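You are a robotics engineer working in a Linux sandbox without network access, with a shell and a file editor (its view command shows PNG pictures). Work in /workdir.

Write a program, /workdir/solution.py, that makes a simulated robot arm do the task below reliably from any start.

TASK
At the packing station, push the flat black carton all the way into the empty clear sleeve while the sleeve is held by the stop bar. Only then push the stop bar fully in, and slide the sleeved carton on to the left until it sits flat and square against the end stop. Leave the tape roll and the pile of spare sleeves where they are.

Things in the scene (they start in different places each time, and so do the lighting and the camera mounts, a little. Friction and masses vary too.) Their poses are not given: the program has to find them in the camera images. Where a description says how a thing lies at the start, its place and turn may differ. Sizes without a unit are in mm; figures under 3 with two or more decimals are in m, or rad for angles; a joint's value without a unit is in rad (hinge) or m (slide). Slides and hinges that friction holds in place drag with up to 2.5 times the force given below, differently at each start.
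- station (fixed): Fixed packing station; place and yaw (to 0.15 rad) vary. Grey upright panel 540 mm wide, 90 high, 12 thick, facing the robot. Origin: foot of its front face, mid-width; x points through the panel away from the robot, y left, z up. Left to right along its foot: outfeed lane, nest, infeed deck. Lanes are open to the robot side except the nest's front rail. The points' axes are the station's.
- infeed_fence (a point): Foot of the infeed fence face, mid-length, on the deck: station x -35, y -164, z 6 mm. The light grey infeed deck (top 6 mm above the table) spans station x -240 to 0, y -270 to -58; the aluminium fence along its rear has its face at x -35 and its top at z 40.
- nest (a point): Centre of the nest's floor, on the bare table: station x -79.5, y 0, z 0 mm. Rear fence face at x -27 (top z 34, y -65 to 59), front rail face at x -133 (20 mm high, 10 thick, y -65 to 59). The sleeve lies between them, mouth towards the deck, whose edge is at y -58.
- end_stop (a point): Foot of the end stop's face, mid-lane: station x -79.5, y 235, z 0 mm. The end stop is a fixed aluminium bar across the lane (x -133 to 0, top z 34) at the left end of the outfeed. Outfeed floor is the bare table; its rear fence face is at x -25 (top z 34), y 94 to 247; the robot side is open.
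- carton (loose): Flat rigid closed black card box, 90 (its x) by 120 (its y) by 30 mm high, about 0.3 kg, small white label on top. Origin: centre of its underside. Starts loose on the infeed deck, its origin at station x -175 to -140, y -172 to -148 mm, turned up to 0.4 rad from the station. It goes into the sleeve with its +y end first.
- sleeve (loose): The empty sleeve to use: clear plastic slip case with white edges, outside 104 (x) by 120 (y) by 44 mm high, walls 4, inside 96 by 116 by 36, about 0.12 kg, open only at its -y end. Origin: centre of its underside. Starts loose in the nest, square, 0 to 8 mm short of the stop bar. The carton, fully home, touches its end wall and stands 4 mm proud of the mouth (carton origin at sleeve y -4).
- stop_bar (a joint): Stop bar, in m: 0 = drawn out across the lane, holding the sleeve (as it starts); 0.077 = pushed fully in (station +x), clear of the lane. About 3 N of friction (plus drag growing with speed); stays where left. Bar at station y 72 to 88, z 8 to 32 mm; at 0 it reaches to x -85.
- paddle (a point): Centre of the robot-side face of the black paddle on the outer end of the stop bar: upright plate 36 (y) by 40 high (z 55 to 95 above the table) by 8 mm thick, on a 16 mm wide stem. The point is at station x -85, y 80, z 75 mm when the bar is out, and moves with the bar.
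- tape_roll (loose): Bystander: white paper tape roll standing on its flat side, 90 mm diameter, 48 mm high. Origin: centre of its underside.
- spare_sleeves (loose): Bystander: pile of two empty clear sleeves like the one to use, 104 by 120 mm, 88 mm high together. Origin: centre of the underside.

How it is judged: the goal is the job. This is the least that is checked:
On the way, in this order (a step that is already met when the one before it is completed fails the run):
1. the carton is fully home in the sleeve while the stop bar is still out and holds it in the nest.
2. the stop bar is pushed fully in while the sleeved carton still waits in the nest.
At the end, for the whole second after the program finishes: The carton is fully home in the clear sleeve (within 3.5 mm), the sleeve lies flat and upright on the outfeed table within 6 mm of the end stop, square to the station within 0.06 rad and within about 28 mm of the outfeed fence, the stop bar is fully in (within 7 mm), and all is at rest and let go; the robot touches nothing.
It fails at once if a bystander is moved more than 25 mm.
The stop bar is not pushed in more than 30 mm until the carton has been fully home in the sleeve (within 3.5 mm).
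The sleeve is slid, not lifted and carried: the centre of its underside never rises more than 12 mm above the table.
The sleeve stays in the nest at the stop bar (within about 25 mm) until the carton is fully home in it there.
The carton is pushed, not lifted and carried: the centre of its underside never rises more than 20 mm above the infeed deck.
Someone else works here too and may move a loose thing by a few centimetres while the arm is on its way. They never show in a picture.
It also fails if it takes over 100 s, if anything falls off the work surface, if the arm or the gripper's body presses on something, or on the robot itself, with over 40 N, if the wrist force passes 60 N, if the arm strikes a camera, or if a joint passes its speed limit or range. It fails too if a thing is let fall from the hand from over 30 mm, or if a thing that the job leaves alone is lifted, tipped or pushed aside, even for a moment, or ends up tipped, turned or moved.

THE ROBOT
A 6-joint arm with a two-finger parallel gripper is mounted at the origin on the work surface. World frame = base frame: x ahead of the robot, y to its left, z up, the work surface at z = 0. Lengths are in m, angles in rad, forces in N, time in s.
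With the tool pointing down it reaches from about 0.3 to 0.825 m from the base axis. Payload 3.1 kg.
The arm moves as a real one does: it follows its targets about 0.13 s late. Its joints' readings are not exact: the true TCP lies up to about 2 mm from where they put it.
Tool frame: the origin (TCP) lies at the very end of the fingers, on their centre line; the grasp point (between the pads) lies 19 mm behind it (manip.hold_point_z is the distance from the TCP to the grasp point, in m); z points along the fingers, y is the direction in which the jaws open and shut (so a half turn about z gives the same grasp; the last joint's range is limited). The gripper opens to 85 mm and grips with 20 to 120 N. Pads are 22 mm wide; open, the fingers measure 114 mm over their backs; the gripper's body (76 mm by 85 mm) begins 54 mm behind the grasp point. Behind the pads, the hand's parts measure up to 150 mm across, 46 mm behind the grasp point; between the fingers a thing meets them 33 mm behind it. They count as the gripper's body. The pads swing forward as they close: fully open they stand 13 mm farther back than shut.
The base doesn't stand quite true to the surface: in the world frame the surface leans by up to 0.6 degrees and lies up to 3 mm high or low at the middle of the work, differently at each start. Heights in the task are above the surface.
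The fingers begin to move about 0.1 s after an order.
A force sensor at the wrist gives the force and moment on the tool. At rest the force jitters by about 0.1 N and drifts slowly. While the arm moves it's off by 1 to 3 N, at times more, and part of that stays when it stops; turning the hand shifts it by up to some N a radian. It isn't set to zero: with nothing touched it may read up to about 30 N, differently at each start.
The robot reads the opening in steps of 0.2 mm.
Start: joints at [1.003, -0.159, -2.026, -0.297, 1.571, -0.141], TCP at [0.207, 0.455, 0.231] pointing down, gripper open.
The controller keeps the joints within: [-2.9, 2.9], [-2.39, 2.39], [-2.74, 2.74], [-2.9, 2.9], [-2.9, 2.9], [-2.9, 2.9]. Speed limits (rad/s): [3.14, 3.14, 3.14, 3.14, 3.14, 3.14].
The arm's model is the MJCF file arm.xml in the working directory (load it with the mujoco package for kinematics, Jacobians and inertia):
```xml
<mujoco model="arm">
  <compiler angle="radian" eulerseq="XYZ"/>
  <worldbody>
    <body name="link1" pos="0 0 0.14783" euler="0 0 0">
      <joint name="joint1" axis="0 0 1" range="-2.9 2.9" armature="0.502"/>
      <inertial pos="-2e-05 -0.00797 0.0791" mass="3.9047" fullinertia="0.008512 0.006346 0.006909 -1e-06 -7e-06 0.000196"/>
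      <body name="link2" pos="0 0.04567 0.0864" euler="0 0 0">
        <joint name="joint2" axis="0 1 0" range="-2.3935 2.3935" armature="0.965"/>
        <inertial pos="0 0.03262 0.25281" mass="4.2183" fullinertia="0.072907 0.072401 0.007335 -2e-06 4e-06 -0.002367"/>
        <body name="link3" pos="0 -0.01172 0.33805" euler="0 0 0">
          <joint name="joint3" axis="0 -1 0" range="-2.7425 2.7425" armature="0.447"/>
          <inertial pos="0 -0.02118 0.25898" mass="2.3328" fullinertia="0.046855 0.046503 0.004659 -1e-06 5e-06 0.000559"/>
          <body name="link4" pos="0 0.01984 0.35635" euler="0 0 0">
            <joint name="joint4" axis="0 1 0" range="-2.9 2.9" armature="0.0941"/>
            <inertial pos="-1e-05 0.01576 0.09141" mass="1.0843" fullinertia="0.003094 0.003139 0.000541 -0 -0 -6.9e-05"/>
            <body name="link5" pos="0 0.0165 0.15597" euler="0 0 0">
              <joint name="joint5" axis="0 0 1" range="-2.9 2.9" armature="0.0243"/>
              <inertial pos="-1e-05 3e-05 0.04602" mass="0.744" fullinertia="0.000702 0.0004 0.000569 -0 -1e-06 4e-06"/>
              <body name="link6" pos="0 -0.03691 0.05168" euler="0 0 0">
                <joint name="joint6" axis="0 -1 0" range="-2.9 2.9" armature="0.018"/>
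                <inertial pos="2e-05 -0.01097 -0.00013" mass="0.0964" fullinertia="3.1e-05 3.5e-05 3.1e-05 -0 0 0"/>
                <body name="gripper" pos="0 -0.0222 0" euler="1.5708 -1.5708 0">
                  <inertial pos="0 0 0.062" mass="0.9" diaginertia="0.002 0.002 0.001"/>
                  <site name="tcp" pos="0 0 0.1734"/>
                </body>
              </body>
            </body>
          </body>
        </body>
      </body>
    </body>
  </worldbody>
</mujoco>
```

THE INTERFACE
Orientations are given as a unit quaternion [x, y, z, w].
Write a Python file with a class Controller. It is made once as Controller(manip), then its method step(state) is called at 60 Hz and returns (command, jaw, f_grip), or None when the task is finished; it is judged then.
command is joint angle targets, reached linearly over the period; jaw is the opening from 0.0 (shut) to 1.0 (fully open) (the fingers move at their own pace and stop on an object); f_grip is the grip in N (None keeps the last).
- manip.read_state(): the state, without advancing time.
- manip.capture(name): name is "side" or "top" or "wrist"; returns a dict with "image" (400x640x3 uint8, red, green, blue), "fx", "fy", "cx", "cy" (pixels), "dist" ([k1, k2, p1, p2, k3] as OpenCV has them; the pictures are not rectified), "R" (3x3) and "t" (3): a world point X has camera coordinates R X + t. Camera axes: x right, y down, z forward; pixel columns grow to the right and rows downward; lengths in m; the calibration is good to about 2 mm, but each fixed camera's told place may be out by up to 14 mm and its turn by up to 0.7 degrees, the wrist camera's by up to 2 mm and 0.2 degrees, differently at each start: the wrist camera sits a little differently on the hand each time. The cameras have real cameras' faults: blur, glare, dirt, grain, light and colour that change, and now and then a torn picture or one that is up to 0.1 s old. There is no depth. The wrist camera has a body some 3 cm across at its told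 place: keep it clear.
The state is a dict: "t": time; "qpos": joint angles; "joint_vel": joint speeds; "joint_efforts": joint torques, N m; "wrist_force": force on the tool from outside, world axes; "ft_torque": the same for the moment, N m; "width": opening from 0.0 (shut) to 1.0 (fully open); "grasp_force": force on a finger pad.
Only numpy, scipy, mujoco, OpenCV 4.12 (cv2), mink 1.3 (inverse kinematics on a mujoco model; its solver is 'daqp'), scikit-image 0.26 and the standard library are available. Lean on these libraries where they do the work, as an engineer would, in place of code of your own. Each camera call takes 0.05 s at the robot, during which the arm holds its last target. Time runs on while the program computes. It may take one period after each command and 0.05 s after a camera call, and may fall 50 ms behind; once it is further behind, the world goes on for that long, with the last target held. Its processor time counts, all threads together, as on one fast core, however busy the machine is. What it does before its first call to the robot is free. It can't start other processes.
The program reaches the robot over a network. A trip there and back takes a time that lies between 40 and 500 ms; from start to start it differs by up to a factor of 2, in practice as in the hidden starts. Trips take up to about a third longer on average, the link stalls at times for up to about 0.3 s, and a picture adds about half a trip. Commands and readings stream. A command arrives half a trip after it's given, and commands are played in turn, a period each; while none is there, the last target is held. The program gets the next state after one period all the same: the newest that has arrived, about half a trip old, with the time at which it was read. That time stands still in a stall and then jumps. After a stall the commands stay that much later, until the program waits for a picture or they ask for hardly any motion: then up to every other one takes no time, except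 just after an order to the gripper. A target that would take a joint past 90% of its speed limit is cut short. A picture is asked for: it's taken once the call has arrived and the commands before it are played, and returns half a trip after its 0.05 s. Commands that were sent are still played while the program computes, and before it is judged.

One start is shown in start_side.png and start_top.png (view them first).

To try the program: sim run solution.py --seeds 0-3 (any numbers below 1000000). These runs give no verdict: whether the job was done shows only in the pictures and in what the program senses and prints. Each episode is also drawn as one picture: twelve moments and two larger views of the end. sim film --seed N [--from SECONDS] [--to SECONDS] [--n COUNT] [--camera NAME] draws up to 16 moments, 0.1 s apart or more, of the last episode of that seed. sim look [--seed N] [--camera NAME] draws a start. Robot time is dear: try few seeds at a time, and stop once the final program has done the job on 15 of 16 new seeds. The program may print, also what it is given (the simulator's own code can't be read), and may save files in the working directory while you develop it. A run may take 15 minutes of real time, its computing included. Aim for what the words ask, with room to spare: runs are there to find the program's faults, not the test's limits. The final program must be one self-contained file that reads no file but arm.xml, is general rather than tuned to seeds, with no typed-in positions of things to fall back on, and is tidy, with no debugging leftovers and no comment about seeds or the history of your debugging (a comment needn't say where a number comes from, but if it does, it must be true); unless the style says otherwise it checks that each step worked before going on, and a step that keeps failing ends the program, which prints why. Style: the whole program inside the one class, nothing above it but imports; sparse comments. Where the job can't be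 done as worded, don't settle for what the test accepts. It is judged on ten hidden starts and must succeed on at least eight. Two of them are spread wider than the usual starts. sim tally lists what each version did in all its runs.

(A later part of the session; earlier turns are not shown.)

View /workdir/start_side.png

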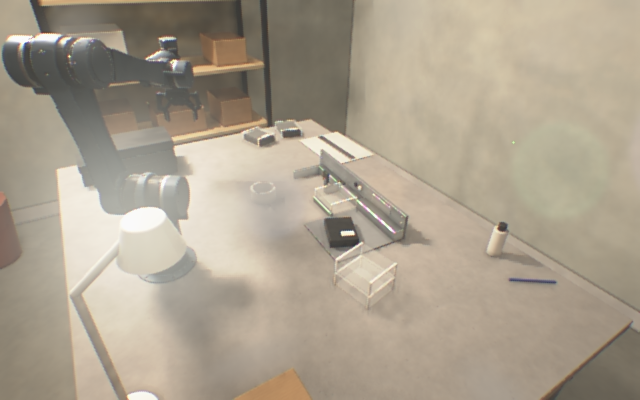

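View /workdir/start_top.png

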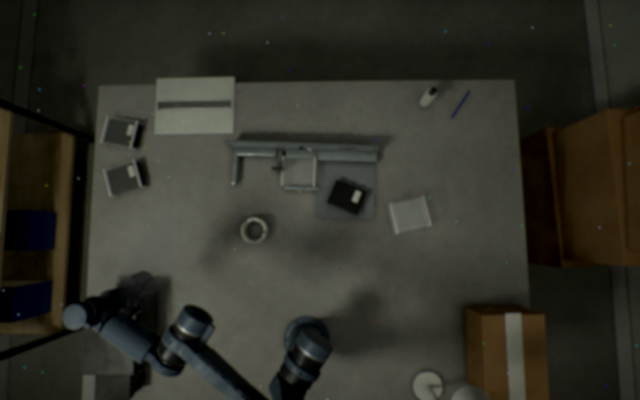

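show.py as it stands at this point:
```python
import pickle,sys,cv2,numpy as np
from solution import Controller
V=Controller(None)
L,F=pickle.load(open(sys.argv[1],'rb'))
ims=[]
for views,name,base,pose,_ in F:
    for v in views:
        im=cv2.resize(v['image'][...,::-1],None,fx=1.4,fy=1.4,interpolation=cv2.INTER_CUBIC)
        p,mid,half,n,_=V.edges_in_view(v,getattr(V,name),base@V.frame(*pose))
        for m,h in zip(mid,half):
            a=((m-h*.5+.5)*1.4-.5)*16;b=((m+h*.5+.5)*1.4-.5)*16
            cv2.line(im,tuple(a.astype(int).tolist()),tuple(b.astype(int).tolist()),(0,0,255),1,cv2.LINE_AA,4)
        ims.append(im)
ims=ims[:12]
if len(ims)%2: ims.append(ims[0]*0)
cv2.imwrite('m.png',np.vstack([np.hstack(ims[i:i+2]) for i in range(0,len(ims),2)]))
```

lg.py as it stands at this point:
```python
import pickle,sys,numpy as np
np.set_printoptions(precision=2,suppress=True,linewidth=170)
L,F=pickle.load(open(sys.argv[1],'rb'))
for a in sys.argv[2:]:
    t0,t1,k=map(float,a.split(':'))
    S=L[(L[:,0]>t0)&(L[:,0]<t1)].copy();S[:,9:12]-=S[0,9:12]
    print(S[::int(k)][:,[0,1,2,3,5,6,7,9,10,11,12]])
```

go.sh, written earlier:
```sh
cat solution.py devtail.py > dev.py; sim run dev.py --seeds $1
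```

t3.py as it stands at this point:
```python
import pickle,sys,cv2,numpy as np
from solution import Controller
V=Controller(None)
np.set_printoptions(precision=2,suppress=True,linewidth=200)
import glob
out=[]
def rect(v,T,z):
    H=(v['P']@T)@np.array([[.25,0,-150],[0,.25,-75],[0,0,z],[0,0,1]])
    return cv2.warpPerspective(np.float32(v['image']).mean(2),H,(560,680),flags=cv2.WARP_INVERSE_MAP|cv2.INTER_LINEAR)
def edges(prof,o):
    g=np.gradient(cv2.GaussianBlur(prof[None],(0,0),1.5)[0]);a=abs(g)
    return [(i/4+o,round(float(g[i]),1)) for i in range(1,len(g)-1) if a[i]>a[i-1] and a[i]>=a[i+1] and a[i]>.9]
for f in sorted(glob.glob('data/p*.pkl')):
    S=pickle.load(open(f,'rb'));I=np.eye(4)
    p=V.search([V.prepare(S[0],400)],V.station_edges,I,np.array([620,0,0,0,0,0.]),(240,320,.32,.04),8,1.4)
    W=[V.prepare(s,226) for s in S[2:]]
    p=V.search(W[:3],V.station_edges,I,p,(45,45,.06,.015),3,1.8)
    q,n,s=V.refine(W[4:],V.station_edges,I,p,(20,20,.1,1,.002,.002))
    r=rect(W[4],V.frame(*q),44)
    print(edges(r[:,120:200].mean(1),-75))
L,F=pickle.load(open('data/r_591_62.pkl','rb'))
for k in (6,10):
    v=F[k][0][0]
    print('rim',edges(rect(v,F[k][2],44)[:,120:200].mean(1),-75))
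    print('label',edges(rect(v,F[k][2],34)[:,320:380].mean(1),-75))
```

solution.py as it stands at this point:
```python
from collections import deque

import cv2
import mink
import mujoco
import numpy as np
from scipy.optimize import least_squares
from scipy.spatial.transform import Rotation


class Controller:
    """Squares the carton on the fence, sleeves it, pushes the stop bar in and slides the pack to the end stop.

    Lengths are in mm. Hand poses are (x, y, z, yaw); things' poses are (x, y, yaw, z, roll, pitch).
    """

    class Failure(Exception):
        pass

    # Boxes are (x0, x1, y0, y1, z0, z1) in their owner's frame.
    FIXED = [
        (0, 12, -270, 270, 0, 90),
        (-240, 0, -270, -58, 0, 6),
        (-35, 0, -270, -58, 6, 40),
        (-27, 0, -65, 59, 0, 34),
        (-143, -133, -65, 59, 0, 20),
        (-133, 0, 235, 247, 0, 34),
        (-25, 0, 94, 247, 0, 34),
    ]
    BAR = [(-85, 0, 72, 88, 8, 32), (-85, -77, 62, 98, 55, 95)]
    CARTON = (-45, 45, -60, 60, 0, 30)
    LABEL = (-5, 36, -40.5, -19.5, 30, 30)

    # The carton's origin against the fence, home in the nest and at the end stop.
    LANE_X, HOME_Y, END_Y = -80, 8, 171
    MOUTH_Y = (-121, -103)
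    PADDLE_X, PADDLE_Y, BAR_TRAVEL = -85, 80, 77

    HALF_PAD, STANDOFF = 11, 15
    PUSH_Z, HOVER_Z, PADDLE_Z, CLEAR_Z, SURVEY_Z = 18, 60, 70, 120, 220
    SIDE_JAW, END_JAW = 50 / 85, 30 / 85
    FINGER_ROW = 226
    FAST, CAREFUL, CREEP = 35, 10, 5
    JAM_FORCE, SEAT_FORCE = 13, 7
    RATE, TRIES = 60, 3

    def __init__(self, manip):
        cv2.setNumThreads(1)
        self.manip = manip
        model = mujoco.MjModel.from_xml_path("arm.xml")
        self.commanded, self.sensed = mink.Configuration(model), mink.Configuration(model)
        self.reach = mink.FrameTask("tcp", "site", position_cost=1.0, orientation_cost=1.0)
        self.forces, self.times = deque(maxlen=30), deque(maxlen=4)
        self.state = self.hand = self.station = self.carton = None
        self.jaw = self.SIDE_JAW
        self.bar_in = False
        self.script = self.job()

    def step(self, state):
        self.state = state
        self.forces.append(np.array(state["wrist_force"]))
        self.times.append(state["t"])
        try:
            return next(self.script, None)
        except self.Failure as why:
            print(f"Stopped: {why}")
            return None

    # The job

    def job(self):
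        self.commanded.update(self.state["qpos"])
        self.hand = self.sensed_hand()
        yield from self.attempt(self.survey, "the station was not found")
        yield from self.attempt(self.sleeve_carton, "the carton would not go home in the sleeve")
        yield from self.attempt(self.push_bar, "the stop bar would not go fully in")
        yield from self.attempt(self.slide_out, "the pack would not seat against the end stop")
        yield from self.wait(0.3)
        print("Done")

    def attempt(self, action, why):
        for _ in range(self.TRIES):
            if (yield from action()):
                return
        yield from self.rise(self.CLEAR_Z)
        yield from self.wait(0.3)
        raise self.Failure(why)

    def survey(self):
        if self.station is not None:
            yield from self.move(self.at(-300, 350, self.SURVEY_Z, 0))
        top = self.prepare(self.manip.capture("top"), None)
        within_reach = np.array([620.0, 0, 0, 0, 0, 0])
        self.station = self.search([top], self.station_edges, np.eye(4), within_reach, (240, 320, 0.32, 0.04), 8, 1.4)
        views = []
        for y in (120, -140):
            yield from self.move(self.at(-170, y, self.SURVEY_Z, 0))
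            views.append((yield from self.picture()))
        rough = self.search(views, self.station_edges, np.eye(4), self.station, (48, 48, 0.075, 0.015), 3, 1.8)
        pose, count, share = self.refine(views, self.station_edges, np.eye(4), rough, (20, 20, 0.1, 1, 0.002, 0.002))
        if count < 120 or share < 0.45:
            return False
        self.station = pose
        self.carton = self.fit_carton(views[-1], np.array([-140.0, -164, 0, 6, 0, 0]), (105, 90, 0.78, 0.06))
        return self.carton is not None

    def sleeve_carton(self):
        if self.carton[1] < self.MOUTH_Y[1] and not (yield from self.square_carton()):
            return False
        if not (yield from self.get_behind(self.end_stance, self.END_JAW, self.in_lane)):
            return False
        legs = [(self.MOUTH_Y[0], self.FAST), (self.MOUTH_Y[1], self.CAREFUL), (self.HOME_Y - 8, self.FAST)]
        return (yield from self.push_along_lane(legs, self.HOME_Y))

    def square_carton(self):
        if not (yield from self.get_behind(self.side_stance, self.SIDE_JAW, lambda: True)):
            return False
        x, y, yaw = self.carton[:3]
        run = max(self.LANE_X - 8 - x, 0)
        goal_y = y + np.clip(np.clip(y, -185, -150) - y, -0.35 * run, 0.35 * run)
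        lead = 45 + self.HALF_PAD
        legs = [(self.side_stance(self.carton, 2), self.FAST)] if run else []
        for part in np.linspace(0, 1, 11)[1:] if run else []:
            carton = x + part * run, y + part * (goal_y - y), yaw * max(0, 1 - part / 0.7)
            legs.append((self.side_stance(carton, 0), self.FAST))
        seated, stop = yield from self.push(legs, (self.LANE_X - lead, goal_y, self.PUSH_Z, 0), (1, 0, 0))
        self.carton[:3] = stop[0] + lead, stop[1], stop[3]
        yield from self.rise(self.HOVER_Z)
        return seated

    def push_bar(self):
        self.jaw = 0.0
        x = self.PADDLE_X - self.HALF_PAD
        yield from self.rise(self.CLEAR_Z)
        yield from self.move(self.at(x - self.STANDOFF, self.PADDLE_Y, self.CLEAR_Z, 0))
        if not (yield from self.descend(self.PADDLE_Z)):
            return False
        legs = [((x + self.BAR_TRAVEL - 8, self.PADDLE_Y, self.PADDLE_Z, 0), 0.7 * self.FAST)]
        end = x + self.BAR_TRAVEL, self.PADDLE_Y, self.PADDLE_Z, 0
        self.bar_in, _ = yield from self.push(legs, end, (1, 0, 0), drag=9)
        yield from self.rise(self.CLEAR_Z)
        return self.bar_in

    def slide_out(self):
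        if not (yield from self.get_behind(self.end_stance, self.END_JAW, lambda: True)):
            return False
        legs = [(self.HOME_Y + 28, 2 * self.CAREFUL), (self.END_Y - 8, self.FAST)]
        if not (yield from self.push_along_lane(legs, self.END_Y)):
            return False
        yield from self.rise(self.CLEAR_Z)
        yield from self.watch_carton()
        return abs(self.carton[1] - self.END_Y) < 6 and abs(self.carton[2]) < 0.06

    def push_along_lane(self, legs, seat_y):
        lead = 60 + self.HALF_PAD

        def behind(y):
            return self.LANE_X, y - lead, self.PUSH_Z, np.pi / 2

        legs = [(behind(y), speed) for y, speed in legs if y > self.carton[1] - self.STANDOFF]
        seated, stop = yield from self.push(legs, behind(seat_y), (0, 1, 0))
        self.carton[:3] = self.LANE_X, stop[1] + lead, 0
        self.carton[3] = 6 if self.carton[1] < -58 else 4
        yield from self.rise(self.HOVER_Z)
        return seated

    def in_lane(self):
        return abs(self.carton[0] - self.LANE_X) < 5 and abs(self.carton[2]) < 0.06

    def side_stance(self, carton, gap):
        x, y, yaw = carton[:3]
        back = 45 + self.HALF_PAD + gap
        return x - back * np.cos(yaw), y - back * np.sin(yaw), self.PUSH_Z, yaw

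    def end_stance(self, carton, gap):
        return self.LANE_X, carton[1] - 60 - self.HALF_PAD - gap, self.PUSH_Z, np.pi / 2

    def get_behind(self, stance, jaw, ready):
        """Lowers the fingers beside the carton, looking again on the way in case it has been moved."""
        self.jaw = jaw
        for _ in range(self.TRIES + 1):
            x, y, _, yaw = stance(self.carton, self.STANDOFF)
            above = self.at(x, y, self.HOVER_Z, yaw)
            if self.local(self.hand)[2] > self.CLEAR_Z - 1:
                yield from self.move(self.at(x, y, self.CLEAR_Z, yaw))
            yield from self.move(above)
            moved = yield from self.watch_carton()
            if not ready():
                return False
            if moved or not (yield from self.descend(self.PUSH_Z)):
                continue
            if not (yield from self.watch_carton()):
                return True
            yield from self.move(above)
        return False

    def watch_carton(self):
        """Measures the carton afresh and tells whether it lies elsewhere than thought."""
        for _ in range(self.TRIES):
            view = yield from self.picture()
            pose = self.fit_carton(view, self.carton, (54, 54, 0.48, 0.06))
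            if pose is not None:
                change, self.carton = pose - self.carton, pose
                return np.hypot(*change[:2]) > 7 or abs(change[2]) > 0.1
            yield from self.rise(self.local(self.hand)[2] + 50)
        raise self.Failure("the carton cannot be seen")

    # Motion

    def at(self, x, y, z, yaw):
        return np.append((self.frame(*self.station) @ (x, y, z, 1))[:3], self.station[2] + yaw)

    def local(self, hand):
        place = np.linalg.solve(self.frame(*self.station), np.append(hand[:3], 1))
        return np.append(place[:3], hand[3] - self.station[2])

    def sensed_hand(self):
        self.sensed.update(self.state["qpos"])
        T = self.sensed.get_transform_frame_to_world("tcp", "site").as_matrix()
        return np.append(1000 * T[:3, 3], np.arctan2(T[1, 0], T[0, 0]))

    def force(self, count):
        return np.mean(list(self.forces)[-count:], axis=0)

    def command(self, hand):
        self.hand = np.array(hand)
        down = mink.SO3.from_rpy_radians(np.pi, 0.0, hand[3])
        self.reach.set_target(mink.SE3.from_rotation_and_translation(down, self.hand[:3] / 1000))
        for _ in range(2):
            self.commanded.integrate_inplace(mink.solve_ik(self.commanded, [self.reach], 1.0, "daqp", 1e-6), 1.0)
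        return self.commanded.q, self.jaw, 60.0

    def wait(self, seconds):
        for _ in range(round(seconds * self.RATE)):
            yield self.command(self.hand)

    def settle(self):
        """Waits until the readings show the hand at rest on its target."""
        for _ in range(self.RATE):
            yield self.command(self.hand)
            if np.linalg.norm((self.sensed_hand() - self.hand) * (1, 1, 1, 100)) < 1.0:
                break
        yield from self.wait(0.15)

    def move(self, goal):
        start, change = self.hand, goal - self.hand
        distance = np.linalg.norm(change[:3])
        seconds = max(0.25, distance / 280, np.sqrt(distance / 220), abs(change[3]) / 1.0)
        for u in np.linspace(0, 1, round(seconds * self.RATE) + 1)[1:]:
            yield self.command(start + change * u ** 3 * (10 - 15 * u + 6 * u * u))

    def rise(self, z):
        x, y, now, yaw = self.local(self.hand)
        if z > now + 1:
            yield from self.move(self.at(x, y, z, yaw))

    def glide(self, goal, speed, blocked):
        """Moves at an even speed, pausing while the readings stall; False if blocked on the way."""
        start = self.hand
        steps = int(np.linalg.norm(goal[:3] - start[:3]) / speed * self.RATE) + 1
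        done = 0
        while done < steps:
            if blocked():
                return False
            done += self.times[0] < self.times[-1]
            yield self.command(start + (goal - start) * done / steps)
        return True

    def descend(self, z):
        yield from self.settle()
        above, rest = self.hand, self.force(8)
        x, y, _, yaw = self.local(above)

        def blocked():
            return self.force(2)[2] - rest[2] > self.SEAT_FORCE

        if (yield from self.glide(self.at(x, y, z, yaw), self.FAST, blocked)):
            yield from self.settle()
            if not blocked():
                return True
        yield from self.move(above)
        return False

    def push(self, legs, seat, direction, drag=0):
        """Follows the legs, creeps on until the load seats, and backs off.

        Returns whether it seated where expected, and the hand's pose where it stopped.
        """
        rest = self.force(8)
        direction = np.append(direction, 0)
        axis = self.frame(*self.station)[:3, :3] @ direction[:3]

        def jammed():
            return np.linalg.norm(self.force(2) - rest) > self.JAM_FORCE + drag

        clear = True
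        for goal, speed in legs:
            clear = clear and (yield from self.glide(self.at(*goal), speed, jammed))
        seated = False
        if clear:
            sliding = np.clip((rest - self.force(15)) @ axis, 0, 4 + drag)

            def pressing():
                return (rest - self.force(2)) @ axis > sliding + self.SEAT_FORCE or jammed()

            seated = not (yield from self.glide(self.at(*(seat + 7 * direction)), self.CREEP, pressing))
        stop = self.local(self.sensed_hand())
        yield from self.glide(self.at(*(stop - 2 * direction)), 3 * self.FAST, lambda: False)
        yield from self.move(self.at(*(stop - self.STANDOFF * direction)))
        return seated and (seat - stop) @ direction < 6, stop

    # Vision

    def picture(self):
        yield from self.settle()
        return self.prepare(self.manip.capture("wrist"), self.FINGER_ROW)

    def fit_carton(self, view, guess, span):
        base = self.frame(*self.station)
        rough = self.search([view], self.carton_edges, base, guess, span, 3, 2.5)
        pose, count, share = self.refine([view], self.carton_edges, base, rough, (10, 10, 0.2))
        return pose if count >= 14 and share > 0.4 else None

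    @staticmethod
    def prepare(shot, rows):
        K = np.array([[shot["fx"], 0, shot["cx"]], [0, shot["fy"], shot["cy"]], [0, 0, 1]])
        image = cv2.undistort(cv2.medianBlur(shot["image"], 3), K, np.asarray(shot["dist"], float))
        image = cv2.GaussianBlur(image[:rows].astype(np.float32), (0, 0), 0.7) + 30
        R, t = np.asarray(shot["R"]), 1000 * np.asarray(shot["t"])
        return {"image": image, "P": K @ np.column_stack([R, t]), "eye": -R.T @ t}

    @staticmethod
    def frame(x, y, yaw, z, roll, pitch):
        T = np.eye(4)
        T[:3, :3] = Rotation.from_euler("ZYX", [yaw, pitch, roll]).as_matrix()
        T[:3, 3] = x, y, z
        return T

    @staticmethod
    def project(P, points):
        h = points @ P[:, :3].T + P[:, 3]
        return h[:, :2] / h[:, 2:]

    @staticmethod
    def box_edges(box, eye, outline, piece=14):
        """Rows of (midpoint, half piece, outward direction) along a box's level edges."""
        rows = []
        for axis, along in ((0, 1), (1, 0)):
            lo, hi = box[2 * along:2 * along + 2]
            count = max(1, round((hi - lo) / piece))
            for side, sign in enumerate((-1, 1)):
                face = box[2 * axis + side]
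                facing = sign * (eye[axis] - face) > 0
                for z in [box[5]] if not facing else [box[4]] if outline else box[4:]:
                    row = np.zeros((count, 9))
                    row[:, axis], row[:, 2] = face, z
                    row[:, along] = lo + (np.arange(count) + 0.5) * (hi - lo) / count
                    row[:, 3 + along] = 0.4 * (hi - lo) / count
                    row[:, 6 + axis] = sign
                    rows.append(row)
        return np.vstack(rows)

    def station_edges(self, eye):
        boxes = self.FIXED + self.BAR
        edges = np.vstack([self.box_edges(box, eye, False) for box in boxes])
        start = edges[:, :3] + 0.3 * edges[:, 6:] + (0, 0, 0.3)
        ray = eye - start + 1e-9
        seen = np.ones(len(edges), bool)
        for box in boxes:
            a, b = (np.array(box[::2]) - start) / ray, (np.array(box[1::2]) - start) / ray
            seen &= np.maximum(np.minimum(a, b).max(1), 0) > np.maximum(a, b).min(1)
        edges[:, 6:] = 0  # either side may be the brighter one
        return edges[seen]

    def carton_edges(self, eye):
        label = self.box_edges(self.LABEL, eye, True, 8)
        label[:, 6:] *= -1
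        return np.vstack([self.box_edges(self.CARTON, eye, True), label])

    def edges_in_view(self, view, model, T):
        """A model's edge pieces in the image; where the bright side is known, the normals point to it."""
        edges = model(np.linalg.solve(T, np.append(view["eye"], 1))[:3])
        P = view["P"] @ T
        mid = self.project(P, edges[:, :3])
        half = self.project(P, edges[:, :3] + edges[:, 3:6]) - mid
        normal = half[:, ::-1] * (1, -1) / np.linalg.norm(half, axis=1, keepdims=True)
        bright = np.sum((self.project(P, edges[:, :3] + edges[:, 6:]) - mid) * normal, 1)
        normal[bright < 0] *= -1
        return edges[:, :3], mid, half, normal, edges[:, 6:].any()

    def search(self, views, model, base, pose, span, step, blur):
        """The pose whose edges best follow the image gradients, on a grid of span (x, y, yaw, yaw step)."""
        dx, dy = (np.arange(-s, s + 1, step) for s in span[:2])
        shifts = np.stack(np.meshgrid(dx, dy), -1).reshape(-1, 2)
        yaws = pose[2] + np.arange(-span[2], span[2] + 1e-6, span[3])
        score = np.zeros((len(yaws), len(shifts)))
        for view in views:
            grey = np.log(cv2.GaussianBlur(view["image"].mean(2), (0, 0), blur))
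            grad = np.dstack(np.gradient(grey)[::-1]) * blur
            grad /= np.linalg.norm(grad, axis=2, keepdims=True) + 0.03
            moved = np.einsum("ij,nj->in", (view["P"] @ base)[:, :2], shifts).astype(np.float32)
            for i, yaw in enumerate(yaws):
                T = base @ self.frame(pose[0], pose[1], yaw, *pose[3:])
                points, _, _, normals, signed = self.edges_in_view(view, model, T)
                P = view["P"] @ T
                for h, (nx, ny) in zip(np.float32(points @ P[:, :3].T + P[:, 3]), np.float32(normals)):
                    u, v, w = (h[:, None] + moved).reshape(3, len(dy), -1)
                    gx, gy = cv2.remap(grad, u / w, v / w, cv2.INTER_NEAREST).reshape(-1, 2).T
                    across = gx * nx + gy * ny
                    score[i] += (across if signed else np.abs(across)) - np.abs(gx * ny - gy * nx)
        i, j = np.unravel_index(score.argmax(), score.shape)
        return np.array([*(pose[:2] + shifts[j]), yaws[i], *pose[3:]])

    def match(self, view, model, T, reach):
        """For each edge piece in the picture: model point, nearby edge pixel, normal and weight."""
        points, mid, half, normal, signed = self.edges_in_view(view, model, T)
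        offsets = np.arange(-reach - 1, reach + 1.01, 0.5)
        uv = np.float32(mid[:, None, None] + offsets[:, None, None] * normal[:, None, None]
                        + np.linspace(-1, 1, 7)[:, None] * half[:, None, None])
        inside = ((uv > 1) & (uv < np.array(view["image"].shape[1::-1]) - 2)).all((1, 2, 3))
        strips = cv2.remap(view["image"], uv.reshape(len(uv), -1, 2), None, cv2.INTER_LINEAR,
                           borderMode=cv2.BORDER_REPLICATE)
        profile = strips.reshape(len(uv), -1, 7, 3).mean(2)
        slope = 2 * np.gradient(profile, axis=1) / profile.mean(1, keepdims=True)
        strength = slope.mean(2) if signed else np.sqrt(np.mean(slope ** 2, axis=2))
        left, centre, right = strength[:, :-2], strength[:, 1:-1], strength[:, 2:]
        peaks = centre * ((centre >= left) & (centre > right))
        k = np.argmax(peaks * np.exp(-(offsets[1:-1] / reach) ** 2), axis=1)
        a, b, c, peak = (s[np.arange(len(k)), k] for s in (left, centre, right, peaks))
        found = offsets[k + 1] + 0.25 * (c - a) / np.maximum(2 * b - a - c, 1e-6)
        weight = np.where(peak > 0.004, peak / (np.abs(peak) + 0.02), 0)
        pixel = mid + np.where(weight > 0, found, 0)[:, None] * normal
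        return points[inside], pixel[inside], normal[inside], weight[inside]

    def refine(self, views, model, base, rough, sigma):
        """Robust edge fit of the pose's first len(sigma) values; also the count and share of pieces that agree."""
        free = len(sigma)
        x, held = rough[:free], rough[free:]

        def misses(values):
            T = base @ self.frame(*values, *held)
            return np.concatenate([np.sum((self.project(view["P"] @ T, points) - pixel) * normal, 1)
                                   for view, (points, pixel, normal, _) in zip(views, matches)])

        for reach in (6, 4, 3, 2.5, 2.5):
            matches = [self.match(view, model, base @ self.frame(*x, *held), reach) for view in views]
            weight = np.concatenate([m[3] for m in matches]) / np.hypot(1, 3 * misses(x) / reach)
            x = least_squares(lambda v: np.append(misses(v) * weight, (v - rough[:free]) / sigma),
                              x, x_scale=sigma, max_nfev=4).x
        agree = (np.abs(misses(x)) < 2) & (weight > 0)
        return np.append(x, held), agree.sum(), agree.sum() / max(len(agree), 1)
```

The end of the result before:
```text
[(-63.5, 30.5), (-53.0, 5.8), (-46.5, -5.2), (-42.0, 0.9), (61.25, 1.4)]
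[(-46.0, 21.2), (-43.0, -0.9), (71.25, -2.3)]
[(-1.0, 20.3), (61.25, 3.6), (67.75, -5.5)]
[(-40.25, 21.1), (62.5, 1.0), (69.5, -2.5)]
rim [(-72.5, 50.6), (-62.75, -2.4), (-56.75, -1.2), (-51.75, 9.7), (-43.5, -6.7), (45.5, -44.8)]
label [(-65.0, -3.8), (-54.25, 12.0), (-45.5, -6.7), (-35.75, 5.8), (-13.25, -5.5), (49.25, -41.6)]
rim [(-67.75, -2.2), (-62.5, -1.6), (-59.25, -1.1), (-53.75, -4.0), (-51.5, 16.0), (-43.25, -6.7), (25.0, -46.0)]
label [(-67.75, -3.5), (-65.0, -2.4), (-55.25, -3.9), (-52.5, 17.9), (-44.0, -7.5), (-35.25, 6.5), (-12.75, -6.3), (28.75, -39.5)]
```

```bash
cd /workdir; python - <<'E'
s=open('solution.py').read()
def rep(a,b):
    global s
    assert s.count(a)==1,a
    s=s.replace(a,b)
def between(a,b,new):
    global s
    i=s.index(a);j=s.index(b,i)
    s=s[:i]+new+s[j:]
rep("""    LABEL = (-5, 36, -40.5, -19.5, 30, 30)
""","""    LABEL = (-5, 36, -40.5, -19.5, 30, 30)
    RIMS = [(-52, 52, -56, -50, 40, 40), (-52, 52, 58, 64, 40, 40)]  # the sleeve's, about a carton that is home
""")
rep("MOUTH_Y = (-121, -103)","MOUTH_Y = (-117, -97)")
rep("35, 10, 5\n","35, 10, 3\n")
rep("JAM_FORCE, SEAT_FORCE = 13, 7","JAM_FORCE, SEAT_FORCE = 12, 5.5")
rep("        self.bar_in = False\n","")
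rep("self.bar_in, _ = yield","seated, _ = yield")
rep("return self.bar_in","return seated")
rep("""self.carton = self.fit_carton(views[-1], np.array([-140.0, -164, 0, 6, 0, 0]), (105, 90, 0.78, 0.06))""",
"""deck = np.array([-140.0, -164, 0, 6, 0, 0])
        self.carton = self.locate(views[-1], self.carton_edges, deck, (105, 90, 0.78, 0.06))""")
rep("""        return (yield from self.push_along_lane(legs, self.HOME_Y))
""","""        return (yield from self.push_along_lane(legs, self.HOME_Y)) and (yield from self.inspect_pack(self.HOME_Y))
""")
between("        if not (yield from self.push_along_lane(legs, self.END_Y))","    def push_along_lane",'''        return (yield from self.push_along_lane(legs, self.END_Y)) and (yield from self.inspect_pack(self.END_Y))

    def inspect_pack(self, y):
        """Whether the camera shows the carton home in the sleeve, and the two square in the lane at y."""
        yield from self.rise(self.CLEAR_Z)
        yield from self.move(self.at(self.LANE_X, y - 68, self.CLEAR_Z, np.pi / 2))
        for _ in range(self.TRIES):
            view = yield from self.picture()
            carton, sleeve = (self.locate(view, model, self.carton, (12, 15, 0.12, 0.03))
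                              for model in (self.label_edges, self.rim_edges))
            if carton is not None and sleeve is not None:
                if sleeve[1] - carton[1] < 3 and abs(sleeve[1] - y) < 7 and abs(sleeve[2]) < 0.04:
                    return True
        return False

''')
between("        for _ in range(self.TRIES + 1):","    # Motion",'''        height = self.HOVER_Z
        for _ in range(self.TRIES + 1):
            x, y, _, yaw = stance(self.carton, self.STANDOFF)
            if self.local(self.hand)[2] > self.CLEAR_Z - 1:
                yield from self.move(self.at(x, y, max(height, self.CLEAR_Z), yaw))
            yield from self.move(self.at(x, y, height, yaw))
            seen, moved = yield from self.watch_carton()
            if not seen:
                height += 40
                continue
            if not ready():
                return False
            if moved or not (yield from self.descend(self.PUSH_Z)):
                continue
            _, moved = yield from self.watch_carton()
            if not moved:
                return True
            yield from self.rise(height)
        return False

    def watch_carton(self):
        """Measures the carton afresh; returns whether it was seen, and whether elsewhere than thought."""
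        view = yield from self.picture()
        if self.carton[1] > self.HOME_Y - 10:
            pose = self.locate(view, self.pack_edges, self.carton, (18, 42, 0.18, 0.06))
        else:
            pose = self.locate(view, self.carton_edges, self.carton, (54, 54, 0.48, 0.06))
        if pose is None:
            return False, False
        change, self.carton = pose - self.carton, pose
        return True, np.hypot(*change[:2]) > 7 or abs(change[2]) > 0.1

''')
between("    def fit_carton","    @staticmethod\n    def prepare",'''    def locate(self, view, model, guess, span):
        base = self.frame(*self.station)
        rough = self.search([view], model, base, guess, span, 3, 2.5)
        pose, count, share = self.refine([view], model, base, rough, (10, 10, 0.2))
        return pose if count >= 10 and share > 0.4 else None

''')
between("    def carton_edges","    def edges_in_view",'''    def white_edges(self, boxes, eye):
        edges = np.vstack([self.box_edges(box, eye, True, 8) for box in boxes])
        edges[:, 6:] *= -1
        return edges

    def label_edges(self, eye):
        return self.white_edges([self.LABEL], eye)

    def rim_edges(self, eye):
        return self.white_edges(self.RIMS, eye)

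    def pack_edges(self, eye):
        return self.white_edges(self.RIMS + [self.LABEL], eye)

    def carton_edges(self, eye):
        return np.vstack([self.box_edges(self.CARTON, eye, True), self.label_edges(eye)])

''')
rep("agree = (np.abs(misses(x)) < 2)","agree = (np.abs(misses(x)) < 2.5)")
open('solution.py','w').write(s)
E
python - <<'E'
import pickle,numpy as np
from solution import Controller
V=Controller(None)
L,F=pickle.load(open('data/r_591_62.pkl','rb'));V.station=F[0][3]
for k in range(6,14):
    v=dict(F[k][0][0]);v['image']=np.float32(v['image'])+30
    g=np.array([-80,8,0,4,0,0.])
    print([None if p is None else p[:3].round(2).tolist() for p in (V.locate(v,V.pack_edges,g,(18,42,.18,.06)),V.locate(v,V.label_edges,g,(12,15,.12,.03)),V.locate(v,V.rim_edges,g,(12,15,.12,.03)))])
E
sh go.sh 0-1
```

```text
[[-80.09, 4.39, 0.01], [-80.57, 4.89, 0.04], [-80.2, 4.11, -0.0]]
[[-79.56, 4.63, -0.01], [-80.48, 4.83, 0.04], [-75.89, 3.89, -0.0]]
[[-80.19, 6.59, 0.0], None, [-77.0, 6.56, 0.0]]
[[-79.85, 4.36, 0.0], [-80.44, 4.97, 0.04], [-80.24, 4.22, 0.0]]
[[-79.6, 4.66, 0.0], [-79.68, 5.38, 0.02], [-76.02, 4.54, -0.0]]
[[-79.91, 4.63, 0.0], [-80.27, 5.03, 0.03], [-80.25, 4.2, -0.0]]
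[[-79.49, 4.71, -0.01], [-80.64, 4.72, 0.04], [-75.71, 4.0, -0.01]]
[[-80.21, 6.61, 0.0], None, [-89.0, 6.58, 0.0]]
seed 0: ran (65.84 s, 0.94 s of it while the program computed)
  peaks (forces smoothed over 0.04 s; joint_speed as a share of its limit): {'wrist_N': 23.45, 'joint_speed': 0.68}
  printed:
    5.0 stat [591.378  62.126  -0.148   2.8     0.002   0.002] n=384 0.94 top [604.    64.    -0.16]
    5.0 cart [-155.053 -150.296   -0.409] n=42 1.00 
    7.6 cart [-155.179 -150.097   -0.405] n=39 0.85 
    9.8 cart [-153.758 -150.454   -0.417] n=26 0.74 
    16.6 PUSH True over=2.5 peak=[-15.2   1.   13.1] med=[-1.1  0.5  0.2]
    19.1 cart [ -77.207 -152.478    0.004] n=33 0.92 
    21.2 cart [ -76.749 -152.072    0.005] n=22 0.65 
    31.8 PUSH True over=-0.9 peak=[-1.7 -8.2  2.5] med=[-0.2 -1.2  0.4]
    33.9 labe [-79.733   5.225   0.016] n=16 1.00 
    33.9 rim_ [-79.94    6.451   0.003] n=36 0.64 
    46.1 PUSH True over=1.6 peak=[-18.7  -5.1  14. ] med=[-5.6 -1.4  4.9]
    49.5 pack [-80.329   4.589   0.004] n=22 0.50 
    51.8 pack [-80.542   3.723   0.001] n=22 0.50 
    61.1 PUSH True over=-1.0 peak=[-5.  -9.5  7.2] med=[-0.1 -1.6  1.2]
    63.5 labe [-79.31  167.002   0.019] n=9 0.56 
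    63.5 rim_ [-80.849 168.424  -0.005] n=32 0.57 
    63.9 labe [-79.429 167.189   0.019] n=14 0.88 
    63.9 rim_ [-76.307 168.587  -0.004] n=29 0.52 
    Done
    data/r_591_62.pkl
seed 1: ran (65.44 s, 1.93 s of it while the program computed)
  peaks (forces smoothed over 0.04 s; joint_speed as a share of its limit): {'wrist_N': 23.76, 'joint_speed': 0.68}
  printed:
    5.8 stat [682.273  51.544   0.134  -0.492   0.      0.001] n=327 0.91 top [676.    64.     0.12]
    5.8 cart [-154.8   -170.896    0.022] n=46 1.00 
    8.3 cart [-154.949 -171.294    0.025] n=46 1.00 
    10.5 cart [-154.247 -171.241    0.014] n=30 0.86 
    17.2 PUSH True over=2.2 peak=[-14.3   4.2  10.5] med=[-1.1  0.1  0. ]
    19.8 cart [ -79.411 -174.186   -0.013] n=36 1.00 
    21.9 cart [ -78.955 -174.1     -0.017] n=28 0.82 
    32.1 PUSH True over=-1.8 peak=[-1.3 -7.3  0.7] med=[-0.1 -1.  -0.2]
    33.9 labe [-81.524   5.136  -0.004] n=16 1.00 
    33.9 rim_ [-79.343   5.389  -0.003] n=50 0.89 
    46.3 PUSH True over=2.1 peak=[-20.9   0.3  12.9] med=[-5.7  0.3  3.6]
    49.6 pack [-81.364   4.983  -0.001] n=43 0.98 
    51.8 pack [-81.105   5.081   0.   ] n=43 0.98 
    61.2 PUSH True over=-1.9 peak=[-2.8 -7.6  0.7] med=[-0.  -1.3 -0.2]
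    63.5 labe [-81.531 167.929  -0.007] n=16 1.00 
    63.5 rim_ [-80.851 168.273  -0.002] n=54 0.96 
    Done
    data/r_682_52.pkl
seed 0 drawn, picture: /workdir/pics/film_8_0.png
seed 1 drawn, picture: /workdir/pics/film_8_1.png
2 run
```

View /workdir/pics/film_8_0.png

```bash
cd /workdir; python show.py data/r_591_62.pkl; python lg.py data/r_682_52.pkl 28:32.2:8 57.5:61.3:8; sim film --seed 1 --from 52 --to 62 --n 12 --camera wrist
```

View /workdir/m.png

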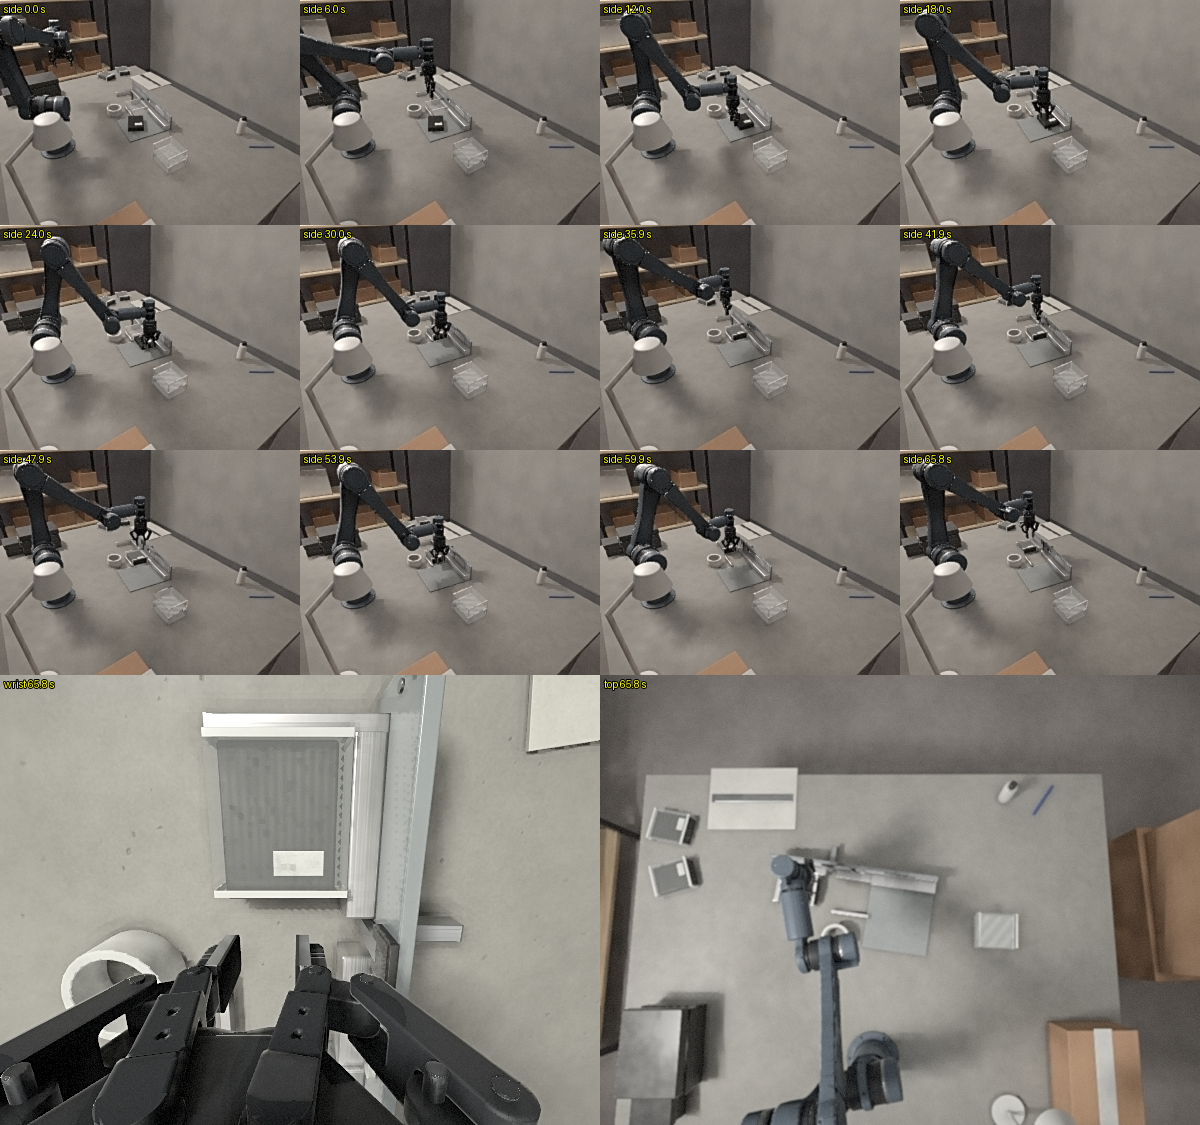

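```text
[[  28.01  -80.   -105.27   18.    -79.82 -117.23   18.28    0.      0.      0.      0.35]
 [  28.14  -80.   -100.62   18.    -79.89 -112.37   18.11    0.17    0.72   -0.26    0.35]
 [  28.26  -80.    -95.98   18.    -79.98 -108.27   17.98   -0.48    0.23   -0.78    0.35]
 [  28.4   -80.    -91.33   18.    -80.09 -103.33   17.84   -0.25    0.31   -1.32    0.35]
 [  28.52  -80.    -86.68   18.    -80.16  -98.96   17.74    0.02    0.42   -1.09    0.35]
 [  28.65  -80.    -82.04   18.    -80.2   -94.58   17.68   -0.64    0.23   -1.58    0.35]
 [  28.8   -80.    -77.39   18.    -80.1   -89.43   17.84   -0.03    1.24   -1.67    0.35]
 [  28.93  -80.    -72.74   18.    -80.05  -84.83   17.93   -0.53    0.77   -1.71    0.35]
 [  29.07  -80.    -70.75   18.    -80.02  -79.91   17.97   -0.04    0.57   -2.05    0.35]
 [  29.21  -80.    -70.35   18.    -80.02  -75.27   17.98   -0.63    1.18   -2.5     0.35]
 [  29.33  -80.    -69.95   18.    -79.96  -71.33   18.01   -0.74    0.81   -1.97    0.35]
 [  29.45  -80.    -69.55   18.    -79.92  -70.35   18.1    -0.16    1.17   -1.75    0.35]
 [  29.61  -80.    -69.16   18.    -79.96  -70.06   18.1    -0.08    0.53   -1.47    0.35]
 [  29.73  -80.    -68.76   18.    -79.98  -69.69   18.09   -0.21    0.8    -1.39    0.35]
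 [  29.88  -80.    -68.36   18.    -80.    -69.3    18.09   -0.25    0.29   -1.27    0.35]
 [  30.01  -80.    -67.96   18.    -79.99  -68.85   18.1    -0.34    0.38   -1.47    0.35]
 [  30.12  -80.    -67.56   18.    -79.93  -68.48   18.09   -0.4     0.33   -1.12    0.35]
 [  30.27  -80.    -67.16   18.    -79.9   -68.04   18.08   -0.37    0.11   -0.55    0.35]
 [  30.4   -80.    -66.76   18.    -79.91  -67.68   18.09    0.04    0.43   -1.23    0.35]
 [  30.54  -80.    -66.37   18.    -79.98  -67.13   18.09   -0.05    0.28   -1.13    0.35]
 [  30.67  -80.    -65.97   18.    -79.98  -66.78   18.09   -0.18    0.41   -0.92    0.35]
 [  30.81  -80.    -65.57   18.    -79.99  -66.39   18.08   -0.32    0.     -0.53    0.35]
 [  30.93  -80.    -65.17   18.    -80.    -66.02   18.08   -0.06    0.     -0.64    0.35]
 [  31.04  -80.    -64.77   18.    -80.    -65.68   18.08   -0.37    0.01   -0.59    0.35]
 [  31.2   -80.    -64.37   18.    -79.93  -65.23   18.08   -0.29    0.21   -0.31    0.35]
 [  31.33  -80.    -63.97   18.    -79.94  -65.07   18.08   -0.42   -0.81   -0.16    0.35]
 [  31.47  -80.    -63.57   18.    -80.03  -64.99   18.08   -0.68   -1.76   -0.42    0.35]
 [  31.61  -80.    -63.18   18.    -80.17  -64.91   18.09   -0.98   -3.43   -0.48    0.35]
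 [  31.73  -80.    -62.78   18.    -80.23  -64.85   18.1    -1.47   -4.5    -0.27    0.35]
 [  31.87  -80.26  -68.43   18.1   -80.31  -64.82   18.1    -1.51   -5.3    -0.26    0.35]
 [  31.99  -80.26  -79.09   18.1   -80.34  -64.8    18.1    -1.73   -5.56   -0.41    0.35]
 [  32.13  -80.26  -79.84   20.28  -80.55  -65.38   17.91   -0.47    1.38   -1.62    0.35]]
[[ 57.51 -80.    72.78  18.   -80.35  61.83  18.05   0.     0.     0.     0.35]
 [ 57.64 -80.    77.44  18.   -80.54  66.49  18.05   0.17   0.28  -0.33   0.35]
 [ 57.77 -80.    82.1   18.   -80.74  70.88  18.05   0.34   0.19  -0.2    0.35]
 [ 57.88 -80.    86.76  18.   -80.94  74.67  18.05   0.3   -0.03  -0.29   0.35]
 [ 58.04 -80.    91.42  18.   -80.26  80.54  18.92  -0.72   0.36  -0.59   0.35]
 [ 58.17 -80.    92.35  18.   -79.4   84.85  19.91  -0.46  -0.    -1.11   0.35]
 [ 58.31 -80.    92.75  18.   -78.93  89.54  20.1   -0.15  -0.2    1.23   0.35]
 [ 58.42 -80.    93.15  18.   -79.16  91.96  19.49   0.73  -0.1    1.38   0.35]
 [ 58.58 -80.    93.55  18.   -79.56  92.66  18.67   0.72  -0.59   1.55   0.35]
 [ 58.71 -80.    93.95  18.   -79.78  93.07  18.3    0.72  -0.74   1.59   0.35]
 [ 58.83 -80.    94.35  18.   -79.92  93.5   18.11   0.74  -0.56   1.36   0.35]
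 [ 58.98 -80.    94.75  18.   -80.03  93.97  17.99   0.33  -0.39   1.44   0.35]
 [ 59.11 -80.    95.15  18.   -80.11  94.39  17.91   0.32  -0.81   1.56   0.35]
 [ 59.15 -80.    95.4   18.   -80.14  94.52  17.89   0.58  -0.41   1.54   0.35]
 [ 59.38 -80.    95.75  18.   -80.11  95.13  17.85  -0.15  -0.54   1.19   0.35]
 [ 59.5  -80.    96.15  18.   -80.09  95.41  17.85   0.13  -0.52   0.97   0.35]
 [ 59.64 -80.    96.55  18.   -80.1   95.88  17.85   0.39  -0.14   0.71   0.35]
 [ 59.77 -80.    96.95  18.   -80.11  96.27  17.85   0.13  -0.23   0.46   0.35]
 [ 59.91 -80.    97.35  18.   -80.11  96.66  17.86   0.28  -0.27   0.21   0.35]
 [ 60.03 -80.    97.75  18.   -80.11  97.04  17.86  -0.03  -0.19   0.11   0.35]
 [ 60.17 -80.    98.15  18.   -80.11  97.43  17.86  -0.15  -0.2   -0.19   0.35]
 [ 60.31 -80.    98.55  18.   -80.11  97.8   17.87  -0.27  -0.74  -0.44   0.35]
 [ 60.44 -80.    98.95  18.   -80.1   97.83  17.87  -0.95  -1.68  -0.02   0.35]
 [ 60.58 -80.    99.35  18.   -80.09  97.89  17.87  -1.54  -2.81   0.1    0.35]
 [ 60.71 -80.    99.75  18.   -80.06  98.    17.88  -1.68  -3.91   0.25   0.35]
 [ 60.84 -80.   100.15  18.   -80.05  98.04  17.88  -2.17  -5.07   0.54   0.35]
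 [ 60.97 -80.04  95.33  17.88 -80.03  98.1   17.88  -2.19  -5.55   0.48   0.35]
 [ 61.08 -80.04  84.66  17.88 -80.02  98.11  17.87  -2.54  -6.35   0.78   0.35]
 [ 61.23 -80.04  83.08  19.08 -79.89  97.92  17.88  -0.73   0.96  -0.48   0.35]
 [ 61.29 -80.04  83.08  35.91 -79.61  96.77  18.08   0.12   1.05   0.38   0.35]]
picture: /workdir/pics/part_0_1.png
```

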